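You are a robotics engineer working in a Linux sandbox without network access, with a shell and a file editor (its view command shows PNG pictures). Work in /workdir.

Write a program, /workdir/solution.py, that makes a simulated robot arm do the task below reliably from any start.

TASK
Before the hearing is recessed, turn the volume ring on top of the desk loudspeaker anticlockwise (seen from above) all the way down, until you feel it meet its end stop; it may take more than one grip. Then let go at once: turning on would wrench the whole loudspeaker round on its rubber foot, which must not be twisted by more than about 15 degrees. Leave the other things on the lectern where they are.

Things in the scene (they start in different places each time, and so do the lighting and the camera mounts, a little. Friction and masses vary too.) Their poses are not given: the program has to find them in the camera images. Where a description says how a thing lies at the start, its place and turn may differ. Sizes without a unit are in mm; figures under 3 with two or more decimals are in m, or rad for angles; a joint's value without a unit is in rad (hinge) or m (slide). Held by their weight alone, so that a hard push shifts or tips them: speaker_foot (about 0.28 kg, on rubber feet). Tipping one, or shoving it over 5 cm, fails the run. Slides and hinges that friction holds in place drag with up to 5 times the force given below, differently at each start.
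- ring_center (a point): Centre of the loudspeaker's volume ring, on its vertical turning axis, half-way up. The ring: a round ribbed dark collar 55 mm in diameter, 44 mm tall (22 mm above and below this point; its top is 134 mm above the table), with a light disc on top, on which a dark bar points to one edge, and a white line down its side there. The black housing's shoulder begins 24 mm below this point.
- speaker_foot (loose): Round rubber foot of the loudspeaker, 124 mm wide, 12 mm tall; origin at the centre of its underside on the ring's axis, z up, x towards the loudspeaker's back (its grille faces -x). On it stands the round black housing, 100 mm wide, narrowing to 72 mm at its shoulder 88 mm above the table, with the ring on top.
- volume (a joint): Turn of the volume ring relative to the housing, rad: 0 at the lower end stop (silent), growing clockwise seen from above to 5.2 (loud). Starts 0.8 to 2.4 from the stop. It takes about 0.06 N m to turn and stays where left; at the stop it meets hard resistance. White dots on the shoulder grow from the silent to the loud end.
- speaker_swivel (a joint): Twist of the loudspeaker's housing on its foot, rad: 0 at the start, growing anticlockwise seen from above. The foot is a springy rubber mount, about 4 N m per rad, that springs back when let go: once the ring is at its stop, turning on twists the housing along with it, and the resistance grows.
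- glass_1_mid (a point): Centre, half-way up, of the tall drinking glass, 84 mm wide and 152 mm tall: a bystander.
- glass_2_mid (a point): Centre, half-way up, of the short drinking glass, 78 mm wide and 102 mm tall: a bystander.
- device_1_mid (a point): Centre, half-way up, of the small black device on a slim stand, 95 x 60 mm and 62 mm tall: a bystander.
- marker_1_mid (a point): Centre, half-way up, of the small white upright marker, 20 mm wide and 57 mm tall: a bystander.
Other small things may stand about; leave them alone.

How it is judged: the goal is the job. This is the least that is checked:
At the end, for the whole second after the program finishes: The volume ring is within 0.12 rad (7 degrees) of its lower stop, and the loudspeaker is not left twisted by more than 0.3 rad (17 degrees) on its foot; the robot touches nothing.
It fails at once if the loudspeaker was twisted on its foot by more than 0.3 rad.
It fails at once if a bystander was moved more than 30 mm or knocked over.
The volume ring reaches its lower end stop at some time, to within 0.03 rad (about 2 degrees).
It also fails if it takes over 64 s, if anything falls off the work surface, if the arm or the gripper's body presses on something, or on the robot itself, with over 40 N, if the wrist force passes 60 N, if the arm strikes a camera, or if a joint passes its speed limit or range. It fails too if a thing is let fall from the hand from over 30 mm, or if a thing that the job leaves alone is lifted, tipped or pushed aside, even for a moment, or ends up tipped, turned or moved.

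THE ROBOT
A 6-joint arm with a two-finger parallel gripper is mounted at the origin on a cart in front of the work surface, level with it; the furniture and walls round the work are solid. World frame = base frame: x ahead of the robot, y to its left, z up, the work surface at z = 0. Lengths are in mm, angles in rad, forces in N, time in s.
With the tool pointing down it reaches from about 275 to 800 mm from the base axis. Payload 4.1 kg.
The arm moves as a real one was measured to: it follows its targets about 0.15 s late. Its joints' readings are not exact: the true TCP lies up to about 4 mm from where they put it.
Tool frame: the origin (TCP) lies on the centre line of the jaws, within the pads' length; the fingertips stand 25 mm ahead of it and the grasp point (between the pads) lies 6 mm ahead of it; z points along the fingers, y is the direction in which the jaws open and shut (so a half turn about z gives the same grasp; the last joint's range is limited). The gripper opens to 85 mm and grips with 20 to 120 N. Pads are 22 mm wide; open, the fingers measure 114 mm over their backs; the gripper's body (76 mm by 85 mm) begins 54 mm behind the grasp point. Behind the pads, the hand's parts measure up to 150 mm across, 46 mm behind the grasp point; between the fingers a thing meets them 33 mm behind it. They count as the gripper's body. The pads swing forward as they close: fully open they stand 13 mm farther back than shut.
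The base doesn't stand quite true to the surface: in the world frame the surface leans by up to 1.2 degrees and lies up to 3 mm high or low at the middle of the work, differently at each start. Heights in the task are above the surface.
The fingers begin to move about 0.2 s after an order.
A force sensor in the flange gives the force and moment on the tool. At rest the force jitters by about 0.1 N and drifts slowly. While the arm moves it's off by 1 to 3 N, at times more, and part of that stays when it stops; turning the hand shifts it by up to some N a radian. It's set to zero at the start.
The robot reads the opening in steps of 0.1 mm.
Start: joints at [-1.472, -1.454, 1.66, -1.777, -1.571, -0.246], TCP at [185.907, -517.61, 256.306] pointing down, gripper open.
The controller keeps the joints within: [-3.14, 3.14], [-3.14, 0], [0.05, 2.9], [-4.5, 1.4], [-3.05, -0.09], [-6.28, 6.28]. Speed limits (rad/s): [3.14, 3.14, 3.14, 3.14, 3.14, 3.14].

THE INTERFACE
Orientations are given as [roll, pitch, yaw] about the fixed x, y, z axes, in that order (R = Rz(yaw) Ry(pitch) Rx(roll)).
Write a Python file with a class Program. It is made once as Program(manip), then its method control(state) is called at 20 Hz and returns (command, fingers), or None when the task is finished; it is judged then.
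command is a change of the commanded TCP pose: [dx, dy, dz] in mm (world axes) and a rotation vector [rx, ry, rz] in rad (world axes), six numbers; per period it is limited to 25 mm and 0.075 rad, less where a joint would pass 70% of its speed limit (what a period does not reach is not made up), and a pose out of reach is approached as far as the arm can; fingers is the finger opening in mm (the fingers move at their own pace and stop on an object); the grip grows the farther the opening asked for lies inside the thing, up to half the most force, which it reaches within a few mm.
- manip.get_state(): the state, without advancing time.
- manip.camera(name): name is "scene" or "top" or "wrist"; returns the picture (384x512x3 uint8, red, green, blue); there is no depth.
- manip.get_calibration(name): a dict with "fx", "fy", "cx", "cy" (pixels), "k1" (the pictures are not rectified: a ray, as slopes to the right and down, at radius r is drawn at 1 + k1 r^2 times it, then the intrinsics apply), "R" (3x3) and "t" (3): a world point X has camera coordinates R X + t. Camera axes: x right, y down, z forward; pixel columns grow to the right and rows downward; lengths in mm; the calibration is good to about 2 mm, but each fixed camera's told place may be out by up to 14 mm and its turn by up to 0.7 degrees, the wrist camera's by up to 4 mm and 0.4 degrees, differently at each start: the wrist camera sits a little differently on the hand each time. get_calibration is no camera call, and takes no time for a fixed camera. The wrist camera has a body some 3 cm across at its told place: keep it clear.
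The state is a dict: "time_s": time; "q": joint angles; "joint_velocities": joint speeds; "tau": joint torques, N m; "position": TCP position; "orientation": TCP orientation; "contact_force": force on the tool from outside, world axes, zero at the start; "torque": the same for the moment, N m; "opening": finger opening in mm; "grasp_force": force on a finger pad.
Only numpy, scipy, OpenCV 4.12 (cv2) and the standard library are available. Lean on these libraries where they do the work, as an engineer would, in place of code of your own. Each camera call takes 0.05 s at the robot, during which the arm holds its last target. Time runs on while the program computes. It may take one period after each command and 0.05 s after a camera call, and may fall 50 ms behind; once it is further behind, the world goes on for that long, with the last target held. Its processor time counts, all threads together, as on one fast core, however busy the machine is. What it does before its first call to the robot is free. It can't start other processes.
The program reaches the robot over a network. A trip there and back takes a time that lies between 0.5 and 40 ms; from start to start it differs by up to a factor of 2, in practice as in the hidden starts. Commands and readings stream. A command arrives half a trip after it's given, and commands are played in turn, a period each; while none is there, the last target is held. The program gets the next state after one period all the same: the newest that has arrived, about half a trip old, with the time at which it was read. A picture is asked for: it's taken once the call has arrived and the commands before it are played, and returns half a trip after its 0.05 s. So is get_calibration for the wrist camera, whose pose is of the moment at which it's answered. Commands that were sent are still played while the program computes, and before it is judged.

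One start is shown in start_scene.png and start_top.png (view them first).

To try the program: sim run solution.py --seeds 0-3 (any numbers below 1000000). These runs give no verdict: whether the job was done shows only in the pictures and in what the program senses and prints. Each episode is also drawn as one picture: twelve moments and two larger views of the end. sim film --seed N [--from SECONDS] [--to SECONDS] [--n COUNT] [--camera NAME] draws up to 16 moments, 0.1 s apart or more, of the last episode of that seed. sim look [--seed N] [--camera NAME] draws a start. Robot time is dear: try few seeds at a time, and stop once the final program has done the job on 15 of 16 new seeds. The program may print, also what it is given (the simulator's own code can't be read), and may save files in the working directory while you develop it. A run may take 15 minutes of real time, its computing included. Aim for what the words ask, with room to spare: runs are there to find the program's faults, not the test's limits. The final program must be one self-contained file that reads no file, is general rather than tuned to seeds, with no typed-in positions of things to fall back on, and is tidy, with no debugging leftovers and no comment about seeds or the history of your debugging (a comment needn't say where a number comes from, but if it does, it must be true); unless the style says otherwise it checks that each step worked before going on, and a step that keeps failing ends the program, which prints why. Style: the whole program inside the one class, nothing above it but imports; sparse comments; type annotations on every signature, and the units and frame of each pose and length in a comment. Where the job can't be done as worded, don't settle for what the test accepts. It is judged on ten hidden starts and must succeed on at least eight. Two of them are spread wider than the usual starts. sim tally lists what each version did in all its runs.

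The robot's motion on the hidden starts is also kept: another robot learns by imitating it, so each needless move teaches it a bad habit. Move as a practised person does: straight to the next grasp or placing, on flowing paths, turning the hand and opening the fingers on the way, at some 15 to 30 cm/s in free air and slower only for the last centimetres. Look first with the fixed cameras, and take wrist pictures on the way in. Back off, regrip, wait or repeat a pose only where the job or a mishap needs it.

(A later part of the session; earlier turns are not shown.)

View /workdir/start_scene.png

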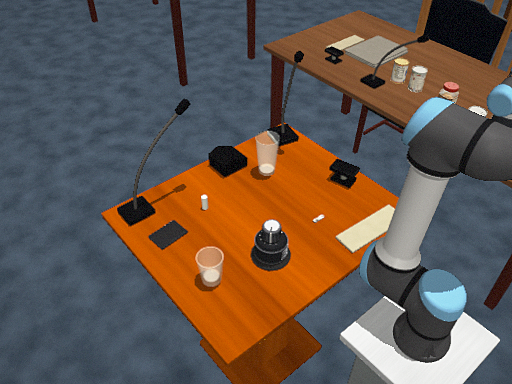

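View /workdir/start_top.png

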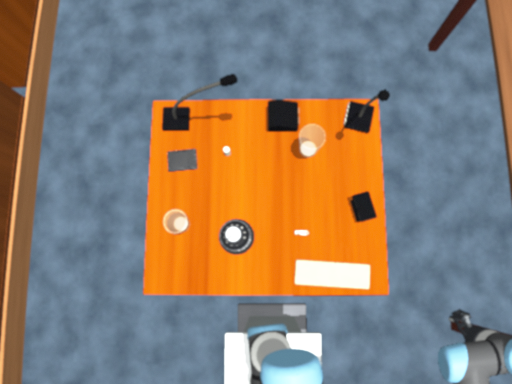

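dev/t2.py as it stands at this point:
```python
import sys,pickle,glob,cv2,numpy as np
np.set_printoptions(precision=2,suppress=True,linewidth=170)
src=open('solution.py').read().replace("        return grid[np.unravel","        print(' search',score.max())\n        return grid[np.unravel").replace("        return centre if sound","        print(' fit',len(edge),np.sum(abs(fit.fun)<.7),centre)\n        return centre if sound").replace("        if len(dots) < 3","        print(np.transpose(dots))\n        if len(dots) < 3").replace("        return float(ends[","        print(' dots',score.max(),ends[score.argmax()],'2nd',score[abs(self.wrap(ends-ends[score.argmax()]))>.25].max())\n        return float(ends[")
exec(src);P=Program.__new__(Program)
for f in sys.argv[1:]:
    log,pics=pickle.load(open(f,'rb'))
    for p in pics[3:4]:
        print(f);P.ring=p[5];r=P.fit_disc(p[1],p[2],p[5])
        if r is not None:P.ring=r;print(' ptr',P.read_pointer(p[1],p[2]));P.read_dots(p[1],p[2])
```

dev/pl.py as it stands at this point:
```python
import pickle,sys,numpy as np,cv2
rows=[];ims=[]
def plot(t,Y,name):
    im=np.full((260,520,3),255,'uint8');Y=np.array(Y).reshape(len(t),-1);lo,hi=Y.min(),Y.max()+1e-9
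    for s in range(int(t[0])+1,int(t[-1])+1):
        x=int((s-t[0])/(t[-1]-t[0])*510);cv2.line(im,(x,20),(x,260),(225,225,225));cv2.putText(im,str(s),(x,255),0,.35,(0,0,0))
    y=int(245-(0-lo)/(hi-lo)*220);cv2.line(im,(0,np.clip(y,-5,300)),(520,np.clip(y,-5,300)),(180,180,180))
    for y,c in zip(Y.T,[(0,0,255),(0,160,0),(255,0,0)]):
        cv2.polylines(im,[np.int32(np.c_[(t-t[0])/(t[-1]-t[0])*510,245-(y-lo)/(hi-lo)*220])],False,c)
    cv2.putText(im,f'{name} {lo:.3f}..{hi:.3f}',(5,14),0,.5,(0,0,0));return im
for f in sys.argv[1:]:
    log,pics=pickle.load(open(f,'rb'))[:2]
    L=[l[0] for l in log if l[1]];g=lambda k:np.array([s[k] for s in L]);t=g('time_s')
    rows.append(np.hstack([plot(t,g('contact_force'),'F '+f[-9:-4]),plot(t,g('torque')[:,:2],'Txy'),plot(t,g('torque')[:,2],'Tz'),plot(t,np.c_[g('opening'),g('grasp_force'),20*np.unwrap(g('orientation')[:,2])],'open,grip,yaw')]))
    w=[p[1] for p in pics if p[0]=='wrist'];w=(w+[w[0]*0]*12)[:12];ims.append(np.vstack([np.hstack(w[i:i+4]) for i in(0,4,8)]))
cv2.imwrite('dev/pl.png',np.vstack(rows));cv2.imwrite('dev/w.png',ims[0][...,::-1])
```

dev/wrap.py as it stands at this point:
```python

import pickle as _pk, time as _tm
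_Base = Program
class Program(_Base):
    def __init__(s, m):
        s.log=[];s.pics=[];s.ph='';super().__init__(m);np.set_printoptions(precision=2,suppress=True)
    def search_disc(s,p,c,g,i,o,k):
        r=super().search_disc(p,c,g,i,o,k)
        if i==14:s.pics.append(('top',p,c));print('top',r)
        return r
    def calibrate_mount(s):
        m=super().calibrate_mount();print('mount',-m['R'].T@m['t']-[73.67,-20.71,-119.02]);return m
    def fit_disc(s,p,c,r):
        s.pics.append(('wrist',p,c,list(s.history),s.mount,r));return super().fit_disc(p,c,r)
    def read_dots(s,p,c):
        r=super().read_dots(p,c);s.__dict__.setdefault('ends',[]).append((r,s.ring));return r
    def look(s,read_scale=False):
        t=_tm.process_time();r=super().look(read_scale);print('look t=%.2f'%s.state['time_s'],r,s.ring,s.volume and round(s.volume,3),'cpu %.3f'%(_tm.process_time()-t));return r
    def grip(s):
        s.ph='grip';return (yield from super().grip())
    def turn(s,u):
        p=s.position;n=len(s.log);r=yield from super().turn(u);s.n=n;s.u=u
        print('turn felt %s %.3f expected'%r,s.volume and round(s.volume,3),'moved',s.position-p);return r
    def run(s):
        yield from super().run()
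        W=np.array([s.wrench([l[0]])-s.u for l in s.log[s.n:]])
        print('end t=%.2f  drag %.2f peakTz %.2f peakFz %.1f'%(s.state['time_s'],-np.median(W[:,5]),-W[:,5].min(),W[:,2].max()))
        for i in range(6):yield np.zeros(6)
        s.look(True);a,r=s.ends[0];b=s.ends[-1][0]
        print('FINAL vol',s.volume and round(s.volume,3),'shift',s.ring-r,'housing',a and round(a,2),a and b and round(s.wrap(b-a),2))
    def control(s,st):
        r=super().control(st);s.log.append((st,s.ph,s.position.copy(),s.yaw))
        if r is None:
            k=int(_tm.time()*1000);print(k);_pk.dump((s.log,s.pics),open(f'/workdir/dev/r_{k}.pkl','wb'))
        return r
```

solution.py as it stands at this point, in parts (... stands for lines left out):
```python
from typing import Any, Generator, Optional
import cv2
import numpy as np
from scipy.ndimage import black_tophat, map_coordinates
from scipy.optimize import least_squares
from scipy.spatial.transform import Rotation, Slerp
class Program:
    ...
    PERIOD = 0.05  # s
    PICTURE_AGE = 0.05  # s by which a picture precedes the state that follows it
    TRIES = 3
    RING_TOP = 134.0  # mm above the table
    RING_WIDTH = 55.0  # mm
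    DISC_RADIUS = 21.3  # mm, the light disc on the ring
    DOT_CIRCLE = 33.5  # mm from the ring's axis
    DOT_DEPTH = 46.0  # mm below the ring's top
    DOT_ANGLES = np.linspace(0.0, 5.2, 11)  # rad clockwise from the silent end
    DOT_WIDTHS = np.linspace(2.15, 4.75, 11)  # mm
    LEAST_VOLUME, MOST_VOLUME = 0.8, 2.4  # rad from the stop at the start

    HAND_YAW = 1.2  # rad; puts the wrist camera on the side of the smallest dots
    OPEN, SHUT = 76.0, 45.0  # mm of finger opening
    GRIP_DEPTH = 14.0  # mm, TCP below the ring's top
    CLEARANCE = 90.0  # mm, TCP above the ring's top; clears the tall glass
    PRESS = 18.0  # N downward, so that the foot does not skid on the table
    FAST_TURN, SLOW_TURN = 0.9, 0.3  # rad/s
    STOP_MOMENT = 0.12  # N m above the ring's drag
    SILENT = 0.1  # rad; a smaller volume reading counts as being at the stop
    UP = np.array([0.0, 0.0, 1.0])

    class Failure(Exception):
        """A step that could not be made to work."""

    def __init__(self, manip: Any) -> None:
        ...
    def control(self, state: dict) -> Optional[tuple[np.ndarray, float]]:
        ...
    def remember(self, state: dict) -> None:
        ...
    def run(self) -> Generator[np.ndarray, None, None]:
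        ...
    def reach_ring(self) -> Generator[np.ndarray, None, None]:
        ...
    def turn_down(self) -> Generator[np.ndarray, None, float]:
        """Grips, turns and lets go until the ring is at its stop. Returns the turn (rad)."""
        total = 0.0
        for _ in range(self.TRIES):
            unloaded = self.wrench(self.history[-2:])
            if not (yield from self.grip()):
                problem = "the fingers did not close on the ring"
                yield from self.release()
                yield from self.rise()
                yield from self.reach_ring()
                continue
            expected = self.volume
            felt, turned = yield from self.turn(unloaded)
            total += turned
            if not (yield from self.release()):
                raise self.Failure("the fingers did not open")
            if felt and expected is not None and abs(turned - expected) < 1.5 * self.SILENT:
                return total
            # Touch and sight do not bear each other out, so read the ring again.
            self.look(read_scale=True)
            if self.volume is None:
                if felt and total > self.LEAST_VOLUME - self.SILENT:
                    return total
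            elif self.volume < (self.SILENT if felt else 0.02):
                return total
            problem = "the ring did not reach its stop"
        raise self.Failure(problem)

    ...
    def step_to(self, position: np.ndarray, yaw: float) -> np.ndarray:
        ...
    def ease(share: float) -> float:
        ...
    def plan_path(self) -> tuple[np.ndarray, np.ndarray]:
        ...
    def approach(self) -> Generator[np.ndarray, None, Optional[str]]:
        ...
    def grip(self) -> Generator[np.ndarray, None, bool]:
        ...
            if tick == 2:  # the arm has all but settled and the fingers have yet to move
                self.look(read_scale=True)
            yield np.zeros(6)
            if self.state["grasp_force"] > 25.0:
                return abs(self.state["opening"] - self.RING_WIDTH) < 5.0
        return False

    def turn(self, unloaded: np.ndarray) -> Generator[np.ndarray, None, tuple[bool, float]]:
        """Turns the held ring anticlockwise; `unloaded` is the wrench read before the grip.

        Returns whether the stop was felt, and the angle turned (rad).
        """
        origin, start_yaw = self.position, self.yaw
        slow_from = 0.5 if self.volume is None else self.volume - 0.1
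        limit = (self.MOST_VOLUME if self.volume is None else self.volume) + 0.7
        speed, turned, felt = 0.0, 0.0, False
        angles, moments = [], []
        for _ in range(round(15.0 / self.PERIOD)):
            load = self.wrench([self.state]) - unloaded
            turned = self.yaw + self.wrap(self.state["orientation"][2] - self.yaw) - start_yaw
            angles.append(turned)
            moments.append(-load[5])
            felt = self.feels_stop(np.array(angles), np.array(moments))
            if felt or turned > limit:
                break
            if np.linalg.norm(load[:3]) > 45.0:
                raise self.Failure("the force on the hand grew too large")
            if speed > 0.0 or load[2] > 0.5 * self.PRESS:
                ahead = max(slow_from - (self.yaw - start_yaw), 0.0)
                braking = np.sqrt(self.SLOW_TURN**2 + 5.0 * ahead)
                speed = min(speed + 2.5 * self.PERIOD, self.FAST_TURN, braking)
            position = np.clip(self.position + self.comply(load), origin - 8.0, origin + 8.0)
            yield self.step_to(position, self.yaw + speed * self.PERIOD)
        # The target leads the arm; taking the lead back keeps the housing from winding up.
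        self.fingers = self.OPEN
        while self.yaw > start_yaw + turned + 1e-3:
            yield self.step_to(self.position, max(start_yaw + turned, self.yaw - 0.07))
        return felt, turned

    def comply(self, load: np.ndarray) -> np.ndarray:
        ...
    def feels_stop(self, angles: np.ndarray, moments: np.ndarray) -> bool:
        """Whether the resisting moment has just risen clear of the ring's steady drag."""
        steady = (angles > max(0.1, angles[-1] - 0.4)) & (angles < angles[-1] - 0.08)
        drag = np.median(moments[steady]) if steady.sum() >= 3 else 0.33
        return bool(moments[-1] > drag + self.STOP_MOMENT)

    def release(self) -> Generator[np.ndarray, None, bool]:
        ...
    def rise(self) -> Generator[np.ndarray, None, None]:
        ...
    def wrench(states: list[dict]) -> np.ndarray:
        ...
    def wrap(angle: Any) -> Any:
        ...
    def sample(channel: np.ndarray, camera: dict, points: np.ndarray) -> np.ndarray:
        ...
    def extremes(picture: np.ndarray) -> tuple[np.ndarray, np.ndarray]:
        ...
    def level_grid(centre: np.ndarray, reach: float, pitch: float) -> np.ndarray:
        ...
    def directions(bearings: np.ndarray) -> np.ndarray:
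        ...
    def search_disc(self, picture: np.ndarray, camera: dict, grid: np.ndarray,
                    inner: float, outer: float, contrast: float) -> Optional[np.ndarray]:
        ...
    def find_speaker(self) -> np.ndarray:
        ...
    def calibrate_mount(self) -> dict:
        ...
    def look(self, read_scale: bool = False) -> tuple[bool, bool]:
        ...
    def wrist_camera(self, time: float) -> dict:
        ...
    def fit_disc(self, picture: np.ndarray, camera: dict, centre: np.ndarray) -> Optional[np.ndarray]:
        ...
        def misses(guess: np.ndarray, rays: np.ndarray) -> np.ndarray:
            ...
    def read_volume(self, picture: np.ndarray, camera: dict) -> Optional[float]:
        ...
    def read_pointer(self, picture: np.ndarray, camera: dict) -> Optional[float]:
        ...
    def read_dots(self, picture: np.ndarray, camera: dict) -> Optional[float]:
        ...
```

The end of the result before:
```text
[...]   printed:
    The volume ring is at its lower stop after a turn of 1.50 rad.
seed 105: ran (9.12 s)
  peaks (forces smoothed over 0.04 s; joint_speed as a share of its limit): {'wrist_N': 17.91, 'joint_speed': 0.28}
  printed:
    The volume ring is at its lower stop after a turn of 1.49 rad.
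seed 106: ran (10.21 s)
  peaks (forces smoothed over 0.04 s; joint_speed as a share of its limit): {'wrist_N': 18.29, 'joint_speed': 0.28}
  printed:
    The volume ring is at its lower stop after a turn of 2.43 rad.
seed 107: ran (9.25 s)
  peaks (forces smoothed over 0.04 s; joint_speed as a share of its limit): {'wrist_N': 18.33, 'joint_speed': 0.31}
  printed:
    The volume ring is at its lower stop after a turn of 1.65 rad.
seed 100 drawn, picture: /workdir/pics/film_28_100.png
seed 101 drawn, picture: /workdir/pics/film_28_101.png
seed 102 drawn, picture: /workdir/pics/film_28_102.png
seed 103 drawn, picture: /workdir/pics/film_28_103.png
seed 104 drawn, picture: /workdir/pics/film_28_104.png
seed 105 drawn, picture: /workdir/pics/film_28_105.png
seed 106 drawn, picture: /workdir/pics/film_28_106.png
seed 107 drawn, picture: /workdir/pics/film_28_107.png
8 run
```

```bash
cd /workdir; sim run solution.py --seeds 108-115 | grep -v drawn; python3 - <<'E'
import cv2,glob,numpy as np
I=[cv2.imread(glob.glob(f'pics/film_*_{s}.png')[0]) for s in range(100,116)]
g=lambda L,n:np.vstack([np.hstack(L[i:i+n]) for i in range(0,16,n)])
cv2.imwrite('dev/e1.png',g([cv2.resize(i[765:1015,200:450],None,fx=1.8,fy=1.8,interpolation=cv2.INTER_CUBIC) for i in I],4))
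cv2.imwrite('dev/e2.png',g([np.hstack([i[40:225,40:270],i[490:675,940:1170]]) for i in I],4))
E
sim tally
```

View /workdir/dev/e1.png

View /workdir/dev/e2.png

```text
seed 108: ran (8.92 s)
  peaks (forces smoothed over 0.04 s; joint_speed as a share of its limit): {'wrist_N': 18.15, 'joint_speed': 0.28}
  printed:
    The volume ring is at its lower stop after a turn of 1.25 rad.
seed 109: ran (12.9 s)
  peaks (forces smoothed over 0.04 s; joint_speed as a share of its limit): {'wrist_N': 19.92, 'joint_speed': 0.29}
  printed:
    The volume ring is at its lower stop after a turn of 2.58 rad.
seed 110: ran (8.81 s)
  peaks (forces smoothed over 0.04 s; joint_speed as a share of its limit): {'wrist_N': 17.93, 'joint_speed': 0.32}
  printed:
    The volume ring is at its lower stop after a turn of 1.27 rad.
seed 111: ran (9.81 s)
  peaks (forces smoothed over 0.04 s; joint_speed as a share of its limit): {'wrist_N': 18.5, 'joint_speed': 0.29}
  printed:
    The volume ring is at its lower stop after a turn of 2.12 rad.
seed 112: ran (8.72 s)
  peaks (forces smoothed over 0.04 s; joint_speed as a share of its limit): {'wrist_N': 19.85, 'joint_speed': 0.28}
  printed:
    The volume ring is at its lower stop after a turn of 0.98 rad.
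seed 113: ran (9.12 s)
  peaks (forces smoothed over 0.04 s; joint_speed as a share of its limit): {'wrist_N': 18.23, 'joint_speed': 0.33}
  printed:
    The volume ring is at its lower stop after a turn of 1.61 rad.
seed 114: ran (9.58 s)
  peaks (forces smoothed over 0.04 s; joint_speed as a share of its limit): {'wrist_N': 18.55, 'joint_speed': 0.29}
  printed:
    The volume ring is at its lower stop after a turn of 1.84 rad.
seed 115: ran (8.66 s)
  peaks (forces smoothed over 0.04 s; joint_speed as a share of its limit): {'wrist_N': 17.67, 'joint_speed': 0.28}
  printed:
    The volume ring is at its lower stop after a turn of 0.89 rad.
8 run
version 1, probe.py: 3 runs, on seeds 0-2; peak wrist force 0 N, highest fall 0 mm, largest shift of a thing to be left alone 0 mm
version 2, probe.py: 3 runs, on seeds 0-2; peak wrist force 13 N, highest fall 0 mm, largest shift of a thing to be left alone 0 mm
version 3, dbg.py: 3 runs, on seeds 0-2; peak wrist force 19 N, highest fall 0 mm, largest shift of a thing to be left alone 0 mm
version 4, inject.py: 1 runs, on seeds 15; peak wrist force 0 N, highest fall 0 mm, largest shift of a thing to be left alone 0 mm
version 5, inject.py: 1 runs, on seeds 16; peak wrist force 0 N, highest fall 0 mm, largest shift of a thing to be left alone 0 mm
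version 6, inject.py: 1 runs, on seeds 17; peak wrist force 0 N, highest fall 0 mm, largest shift of a thing to be left alone 0 mm
version 7, inject.py: 1 runs, on seeds 15; peak wrist force 19 N, highest fall 0 mm, largest shift of a thing to be left alone 0 mm
version 8, inject.py: 1 runs, on seeds 16; peak wrist force 1 N, highest fall 0 mm, largest shift of a thing to be left alone 0 mm
version 9, inject.py: 1 runs, on seeds 17; peak wrist force 18 N, highest fall 0 mm, largest shift of a thing to be left alone 0 mm
version 10, inject.py: 1 runs, on seeds 16; peak wrist force 18 N, highest fall 0 mm, largest shift of a thing to be left alone 0 mm
version 11, dbg.py: 4 runs, on seeds 15-18; peak wrist force 20 N, highest fall 0 mm, largest shift of a thing to be left alone 0 mm
version 12, solution.py as it stands: 16 runs, on seeds 100-115; peak wrist force 20 N, highest fall 0 mm, largest shift of a thing to be left alone 0 mm
```

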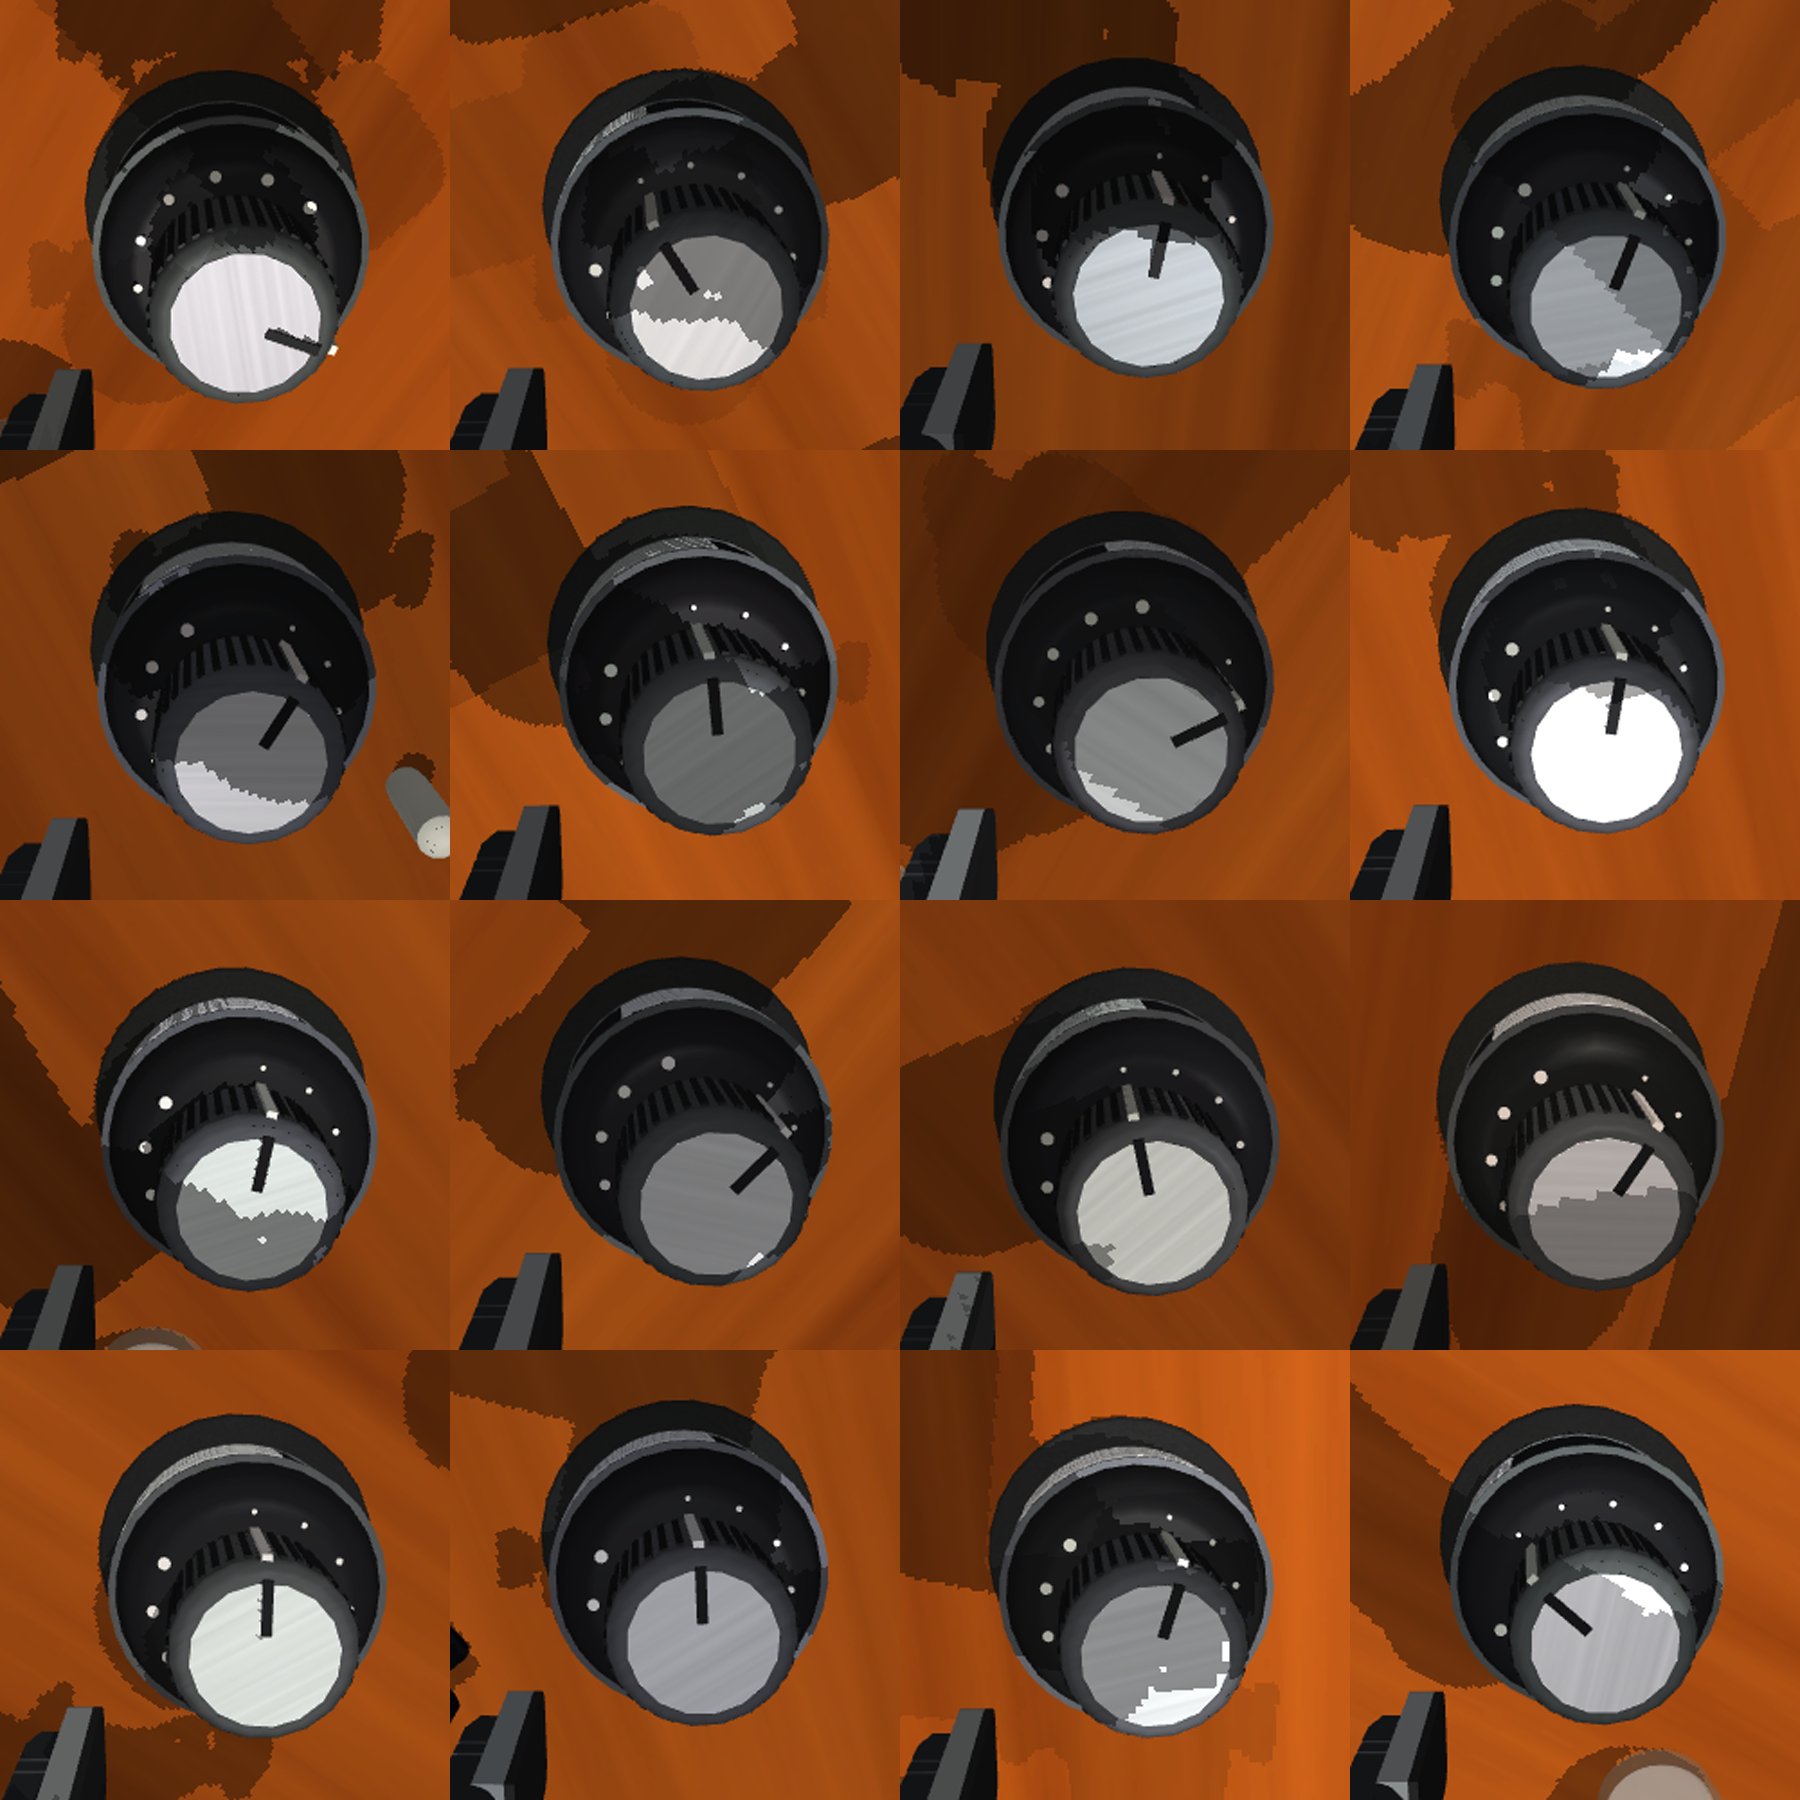

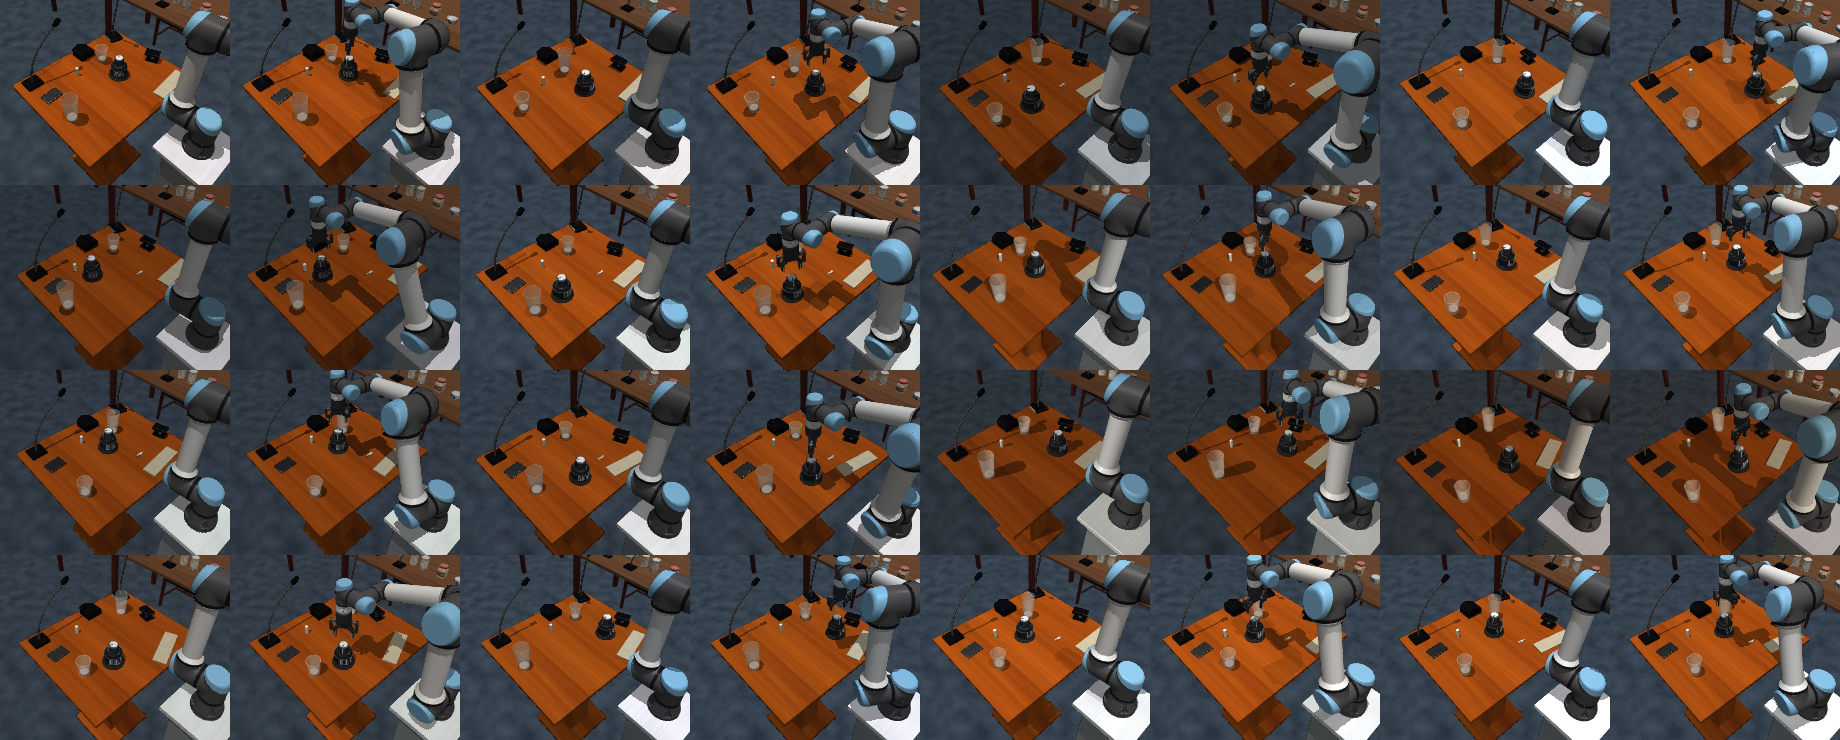

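```bash
cd /workdir; rm -f dev/r_*; cat solution.py dev/wrap.py > dbg.py; sim run dbg.py --seeds 109; python3 dev/t2.py dev/r_*; python3 dev/pl.py dev/r_*
```

View /workdir/dev/pl.png

```text
seed 109: ran (13.25 s)
  peaks (forces smoothed over 0.04 s; joint_speed as a share of its limit): {'wrist_N': 19.92, 'joint_speed': 0.29}
  printed:
    top [460.  75. 134.]
    mount [-1.  -3.2  2. ]
    look t=2.89 (True, True) [469.21  91.66 133.91] None cpu 0.018
    look t=3.26 (True, True) [468.01  91.33 134.4 ] None cpu 0.016
    look t=4.17 (True, True) [467.06  90.87 135.18] 1.742 cpu 0.028
    turn felt False 2.456 expected 1.742 moved [-5.59 -5.59 -0.37]
    look t=9.68 (True, True) [462.91  87.65 134.43] 0.044 cpu 0.039
    look t=9.84 (True, True) [462.87  87.66 134.41] 0.039 cpu 0.042
    turn felt True 0.122 expected 0.039 moved [-0.85  0.46 -0.77]
    The volume ring is at its lower stop after a turn of 2.58 rad.
    end t=11.59  drag 0.00 peakTz 0.54 peakFz 16.8
    look t=11.95 (True, True) [463.05  87.51 134.71] 0.03 cpu 0.039
    FINAL vol 0.03 shift [-4.01 -3.36 -0.47] housing 2.33 0.71
    1799218399796
seed 109 drawn, picture: /workdir/pics/film_37_109.png
1 run
dev/r_1799218399796.pkl
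 fit 89 84 [467.06  90.87 135.18]
 ptr 0.5863809498766467
[[0.24 2.35 0.76 1.82]
 [3.28 2.27 2.97 2.46]]
 dots 2.628243918435046 2.3284073464100903 2nd 2.3621128286122284
```

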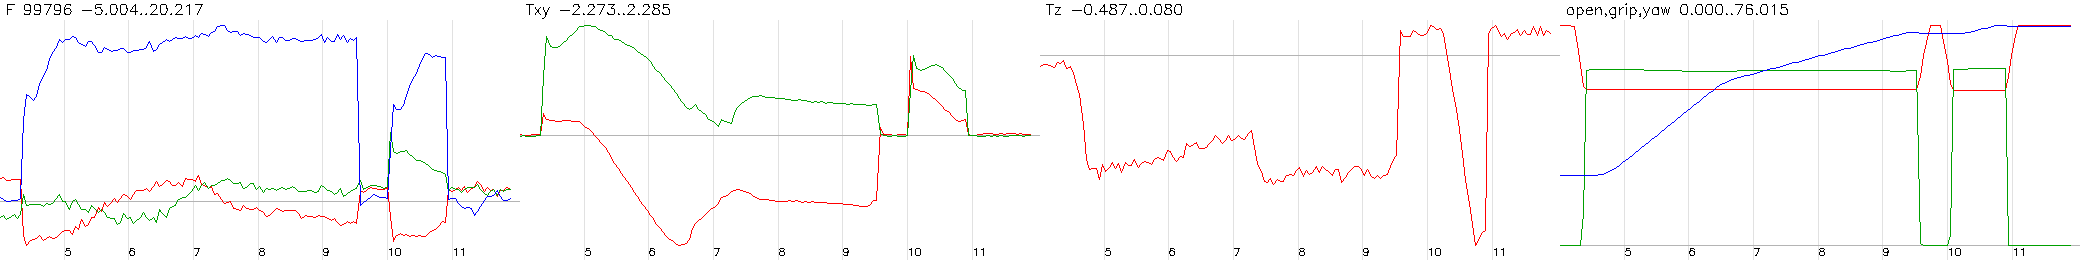

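```bash
cd /workdir; set -e; python3 - <<'E'
s=open('solution.py').read()
def R(a,b):
    global s
    assert s.count(a)==1,a;s=s.replace(a,b)
R("PRESS = 18.0","PRESS = 26.0")
R("    STOP_MOMENT = 0.12  # N m above the ring's drag\n","    STOP_MOMENT = 0.08  # N m above the ring's drag\n    OVERRUN = 0.17  # rad; the farthest a turn goes past where the stop was seen to be\n")
R("moments[-1] > drag","moments[-2:].mean() > drag")
R("self.turn(unloaded)","self.turn(unloaded, total)")
R("(self.SILENT if felt else 0.02)","self.SILENT and (felt or turned > self.OVERRUN)")
R('''unloaded: np.ndarray) -> Generator[np.ndarray, None, tuple[bool, float]]:
        """Turns the held ring anticlockwise; `unloaded` is the wrench read before the grip.

''','''unloaded: np.ndarray, so_far: float) -> Generator[np.ndarray, None, tuple[bool, float]]:
        """Turns the held ring anticlockwise while bearing down on it.

        `unloaded` is the wrench read before the grip, `so_far` the turn (rad) of earlier grips.
''')
R('''        slow_from = 0.5 if self.volume is None else self.volume - 0.1
        limit = (self.MOST_VOLUME if self.volume is None else self.volume) + 0.7
''','''        nearest = farthest = self.volume  # rad to the stop
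        if self.volume is None:
            nearest, farthest = self.LEAST_VOLUME - so_far, max(self.MOST_VOLUME - so_far, 0.0)
        slow_from, limit = nearest - 0.1, farthest + self.OVERRUN
''')
R("> 45.0:","> 50.0:")
open('solution.py','w').write(s)
E
sed -i 's/def turn(s,u)/def turn(s,u,k)/;s/super().turn(u)/super().turn(u,k)/' dev/wrap.py
rm -f dev/r_*; cat solution.py dev/wrap.py > dbg.py; sim run dbg.py --seeds 109 | grep -v "look\|drawn"; sim run dbg.py --seeds 17-19 | grep -v "look\|drawn"; python3 dev/pl.py dev/r_*
```

View /workdir/dev/pl.png

```text
seed 109: ran (10.03 s)
  peaks (forces smoothed over 0.04 s; joint_speed as a share of its limit): {'wrist_N': 27.51, 'joint_speed': 0.29}
  printed:
    top [460.  75. 134.]
    mount [-1.  -3.2  2. ]
    turn felt True 1.856 expected 1.742 moved [-4.51 -2.82 -1.72]
    The volume ring is at its lower stop after a turn of 1.86 rad.
    end t=8.38  drag 0.20 peakTz 0.31 peakFz 27.4
    FINAL vol 0.008 shift [-1.4  -0.8   0.05] housing 2.33 0.08
    1799218553099
1 run
seed 17: ran (9.41 s)
  peaks (forces smoothed over 0.04 s; joint_speed as a share of its limit): {'wrist_N': 26.33, 'joint_speed': 0.28}
  printed:
    top [529.  36. 134.]
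    mount [-2.4  1.   4. ]
    turn felt True 1.245 expected 1.119 moved [-1.27  1.08 -2.4 ]
    The volume ring is at its lower stop after a turn of 1.25 rad.
    end t=7.75  drag 0.26 peakTz 0.50 peakFz 26.4
    FINAL vol -0.023 shift [0.88 0.77 0.99] housing 2.69 0.01
    1799218580620
seed 18: ran (10.47 s)
  peaks (forces smoothed over 0.04 s; joint_speed as a share of its limit): {'wrist_N': 26.68, 'joint_speed': 0.29}
  printed:
    top [535.  39. 134.]
    mount [ 2.19 -0.4   4.  ]
    turn felt True 2.400 expected 2.378 moved [-1.72 -1.45 -2.42]
    The volume ring is at its lower stop after a turn of 2.40 rad.
    end t=8.81  drag 0.11 peakTz 0.34 peakFz 26.9
    FINAL vol 0.023 shift [ 0.57 -0.81  0.78] housing 2.34 0.05
    1799218582910
seed 19: ran (9.42 s)
  peaks (forces smoothed over 0.04 s; joint_speed as a share of its limit): {'wrist_N': 27.65, 'joint_speed': 0.29}
  printed:
    top [439.  42. 134.]
    mount [1.  2.4 1.2]
    turn felt True 1.363 expected 1.295 moved [-2.54 -0.03 -1.7 ]
    The volume ring is at its lower stop after a turn of 1.36 rad.
    end t=7.75  drag 0.15 peakTz 0.36 peakFz 26.8
    FINAL vol -0.01 shift [0.16 0.61 1.09] housing 2.18 0.0
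    1799218591158
3 run
```

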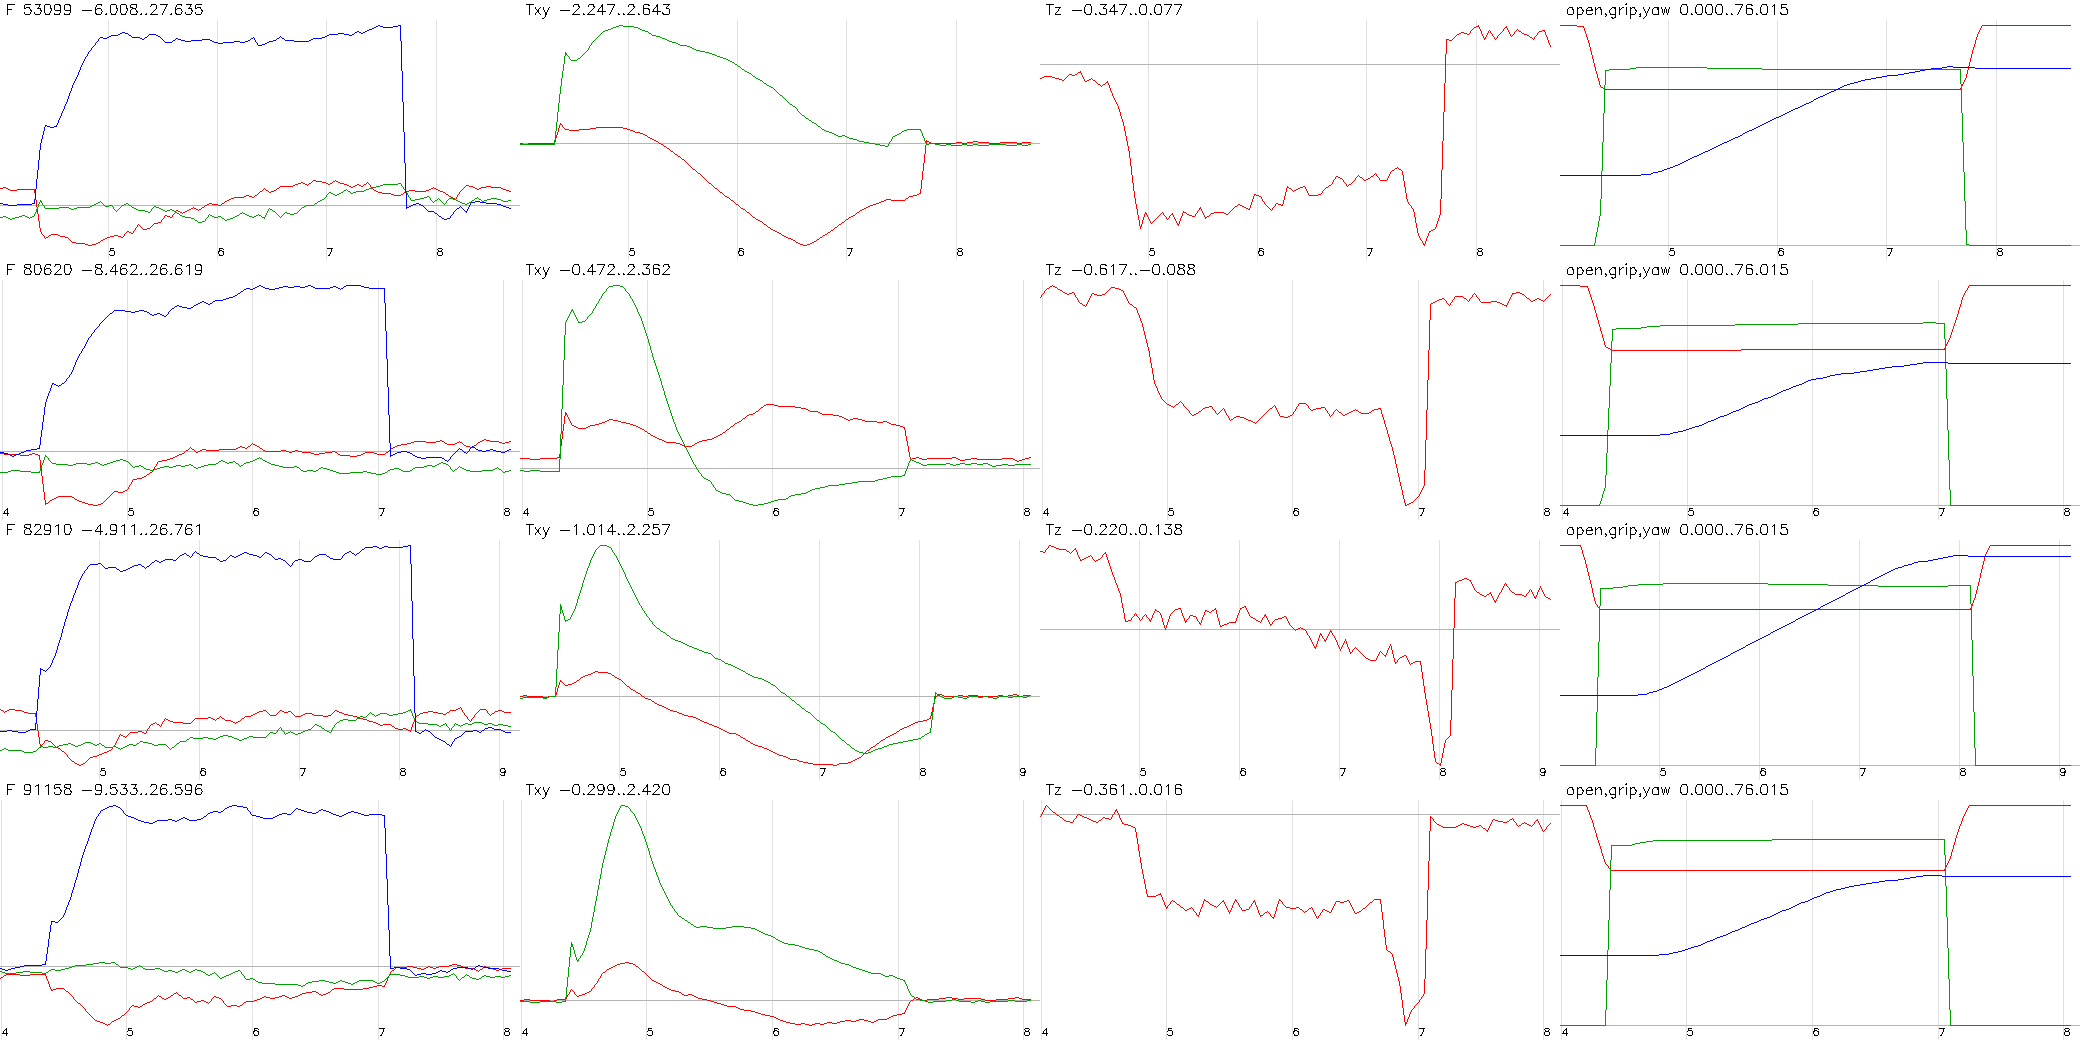

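```bash
cd /workdir; set -e; python3 - <<'E'
s=open('solution.py').read()
a="            # Touch and sight do not bear each other out, so read the ring again.\n"
assert a in s
s=s.replace(a,'            print("Touch and sight do not bear each other out; reading the ring again.")\n')
open('solution.py','w').write(s)
E
sim run solution.py --seeds 200-207 | grep -v drawn
```

```text
seed 200: ran (9.61 s)
  peaks (forces smoothed over 0.04 s; joint_speed as a share of its limit): {'wrist_N': 26.83, 'joint_speed': 0.29}
  printed:
    The volume ring is at its lower stop after a turn of 1.79 rad.
seed 201: ran (9.87 s)
  peaks (forces smoothed over 0.04 s; joint_speed as a share of its limit): {'wrist_N': 26.34, 'joint_speed': 0.3}
  printed:
    The volume ring is at its lower stop after a turn of 1.99 rad.
seed 202: ran (9.06 s)
  peaks (forces smoothed over 0.04 s; joint_speed as a share of its limit): {'wrist_N': 26.2, 'joint_speed': 0.3}
  printed:
    The volume ring is at its lower stop after a turn of 1.34 rad.
seed 203: ran (9.17 s)
  peaks (forces smoothed over 0.04 s; joint_speed as a share of its limit): {'wrist_N': 25.46, 'joint_speed': 0.28}
  printed:
    The volume ring is at its lower stop after a turn of 1.38 rad.
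seed 204: ran (8.67 s)
  peaks (forces smoothed over 0.04 s; joint_speed as a share of its limit): {'wrist_N': 26.12, 'joint_speed': 0.28}
  printed:
    The volume ring is at its lower stop after a turn of 0.87 rad.
seed 205: ran (9.13 s)
  peaks (forces smoothed over 0.04 s; joint_speed as a share of its limit): {'wrist_N': 25.87, 'joint_speed': 0.33}
  printed:
    The volume ring is at its lower stop after a turn of 1.53 rad.
seed 206: ran (10.28 s)
  peaks (forces smoothed over 0.04 s; joint_speed as a share of its limit): {'wrist_N': 26.73, 'joint_speed': 0.29}
  printed:
    The volume ring is at its lower stop after a turn of 2.33 rad.
seed 207: ran (9.66 s)
  peaks (forces smoothed over 0.04 s; joint_speed as a share of its limit): {'wrist_N': 26.37, 'joint_speed': 0.31}
  printed:
    The volume ring is at its lower stop after a turn of 2.17 rad.
8 run
```

```bash
cd /workdir; sim run solution.py --seeds 208-215 | grep -v drawn; python3 - <<'E'
import cv2,glob,numpy as np
I=[cv2.imread(glob.glob(f'pics/film_*_{s}.png')[0]) for s in range(200,216)]
g=lambda L,n:np.vstack([np.hstack(L[i:i+n]) for i in range(0,16,n)])
cv2.imwrite('dev/e1.png',g([cv2.resize(i[765:1015,200:450],None,fx=1.6,fy=1.6,interpolation=cv2.INTER_CUBIC) for i in I],4))
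E
sim tally | tail -3; rm -f probe.py inject.py dbg.py
```

View /workdir/dev/e1.png

```text
seed 208: ran (10.51 s)
  peaks (forces smoothed over 0.04 s; joint_speed as a share of its limit): {'wrist_N': 26.76, 'joint_speed': 0.28}
  printed:
    The volume ring is at its lower stop after a turn of 2.38 rad.
seed 209: ran (8.76 s)
  peaks (forces smoothed over 0.04 s; joint_speed as a share of its limit): {'wrist_N': 25.92, 'joint_speed': 0.28}
  printed:
    The volume ring is at its lower stop after a turn of 1.08 rad.
seed 210: ran (8.61 s)
  peaks (forces smoothed over 0.04 s; joint_speed as a share of its limit): {'wrist_N': 28.8, 'joint_speed': 0.3}
  printed:
    The volume ring is at its lower stop after a turn of 0.92 rad.
seed 211: ran (9.16 s)
  peaks (forces smoothed over 0.04 s; joint_speed as a share of its limit): {'wrist_N': 26.32, 'joint_speed': 0.28}
  printed:
    The volume ring is at its lower stop after a turn of 1.38 rad.
seed 212: ran (8.77 s)
  peaks (forces smoothed over 0.04 s; joint_speed as a share of its limit): {'wrist_N': 26.95, 'joint_speed': 0.32}
  printed:
    The volume ring is at its lower stop after a turn of 1.14 rad.
seed 213: ran (9.41 s)
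  peaks (forces smoothed over 0.04 s; joint_speed as a share of its limit): {'wrist_N': 25.66, 'joint_speed': 0.28}
  printed:
    The volume ring is at its lower stop after a turn of 1.54 rad.
seed 214: ran (9.41 s)
  peaks (forces smoothed over 0.04 s; joint_speed as a share of its limit): {'wrist_N': 27.16, 'joint_speed': 0.28}
  printed:
    The volume ring is at its lower stop after a turn of 1.61 rad.
seed 215: ran (9.56 s)
  peaks (forces smoothed over 0.04 s; joint_speed as a share of its limit): {'wrist_N': 26.16, 'joint_speed': 0.29}
  printed:
    The volume ring is at its lower stop after a turn of 1.75 rad.
8 run
version 13, dbg.py: 1 runs, on seeds 109; peak wrist force 20 N, highest fall 0 mm, largest shift of a thing to be left alone 0 mm
version 14, dbg.py: 4 runs, on seeds 17-19,109; peak wrist force 28 N, highest fall 0 mm, largest shift of a thing to be left alone 0 mm
version 15, solution.py as it stands: 16 runs, on seeds 200-215; peak wrist force 29 N, highest fall 0 mm, largest shift of a thing to be left alone 0 mm
```

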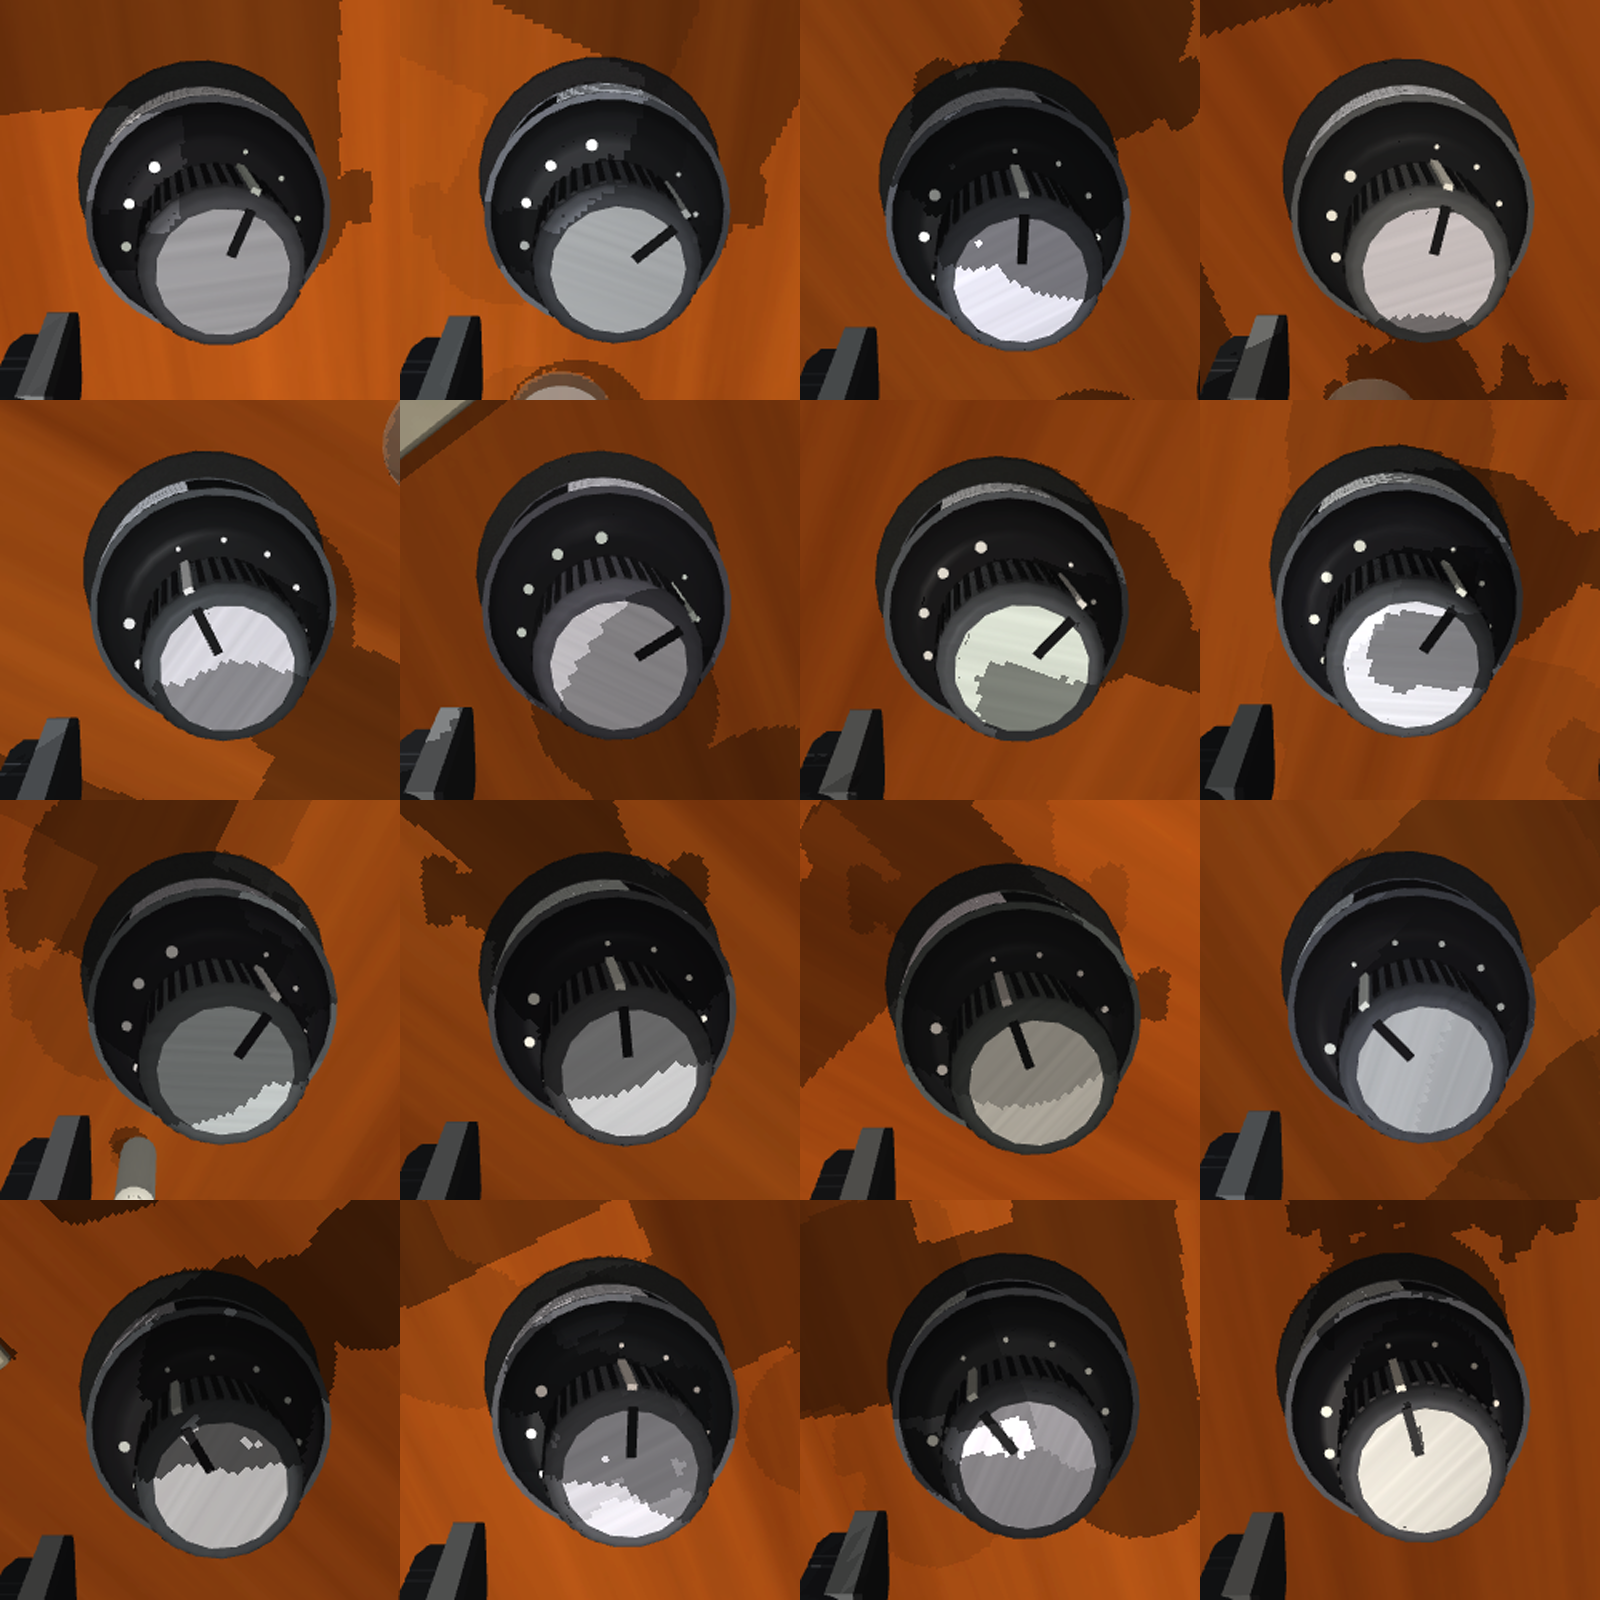

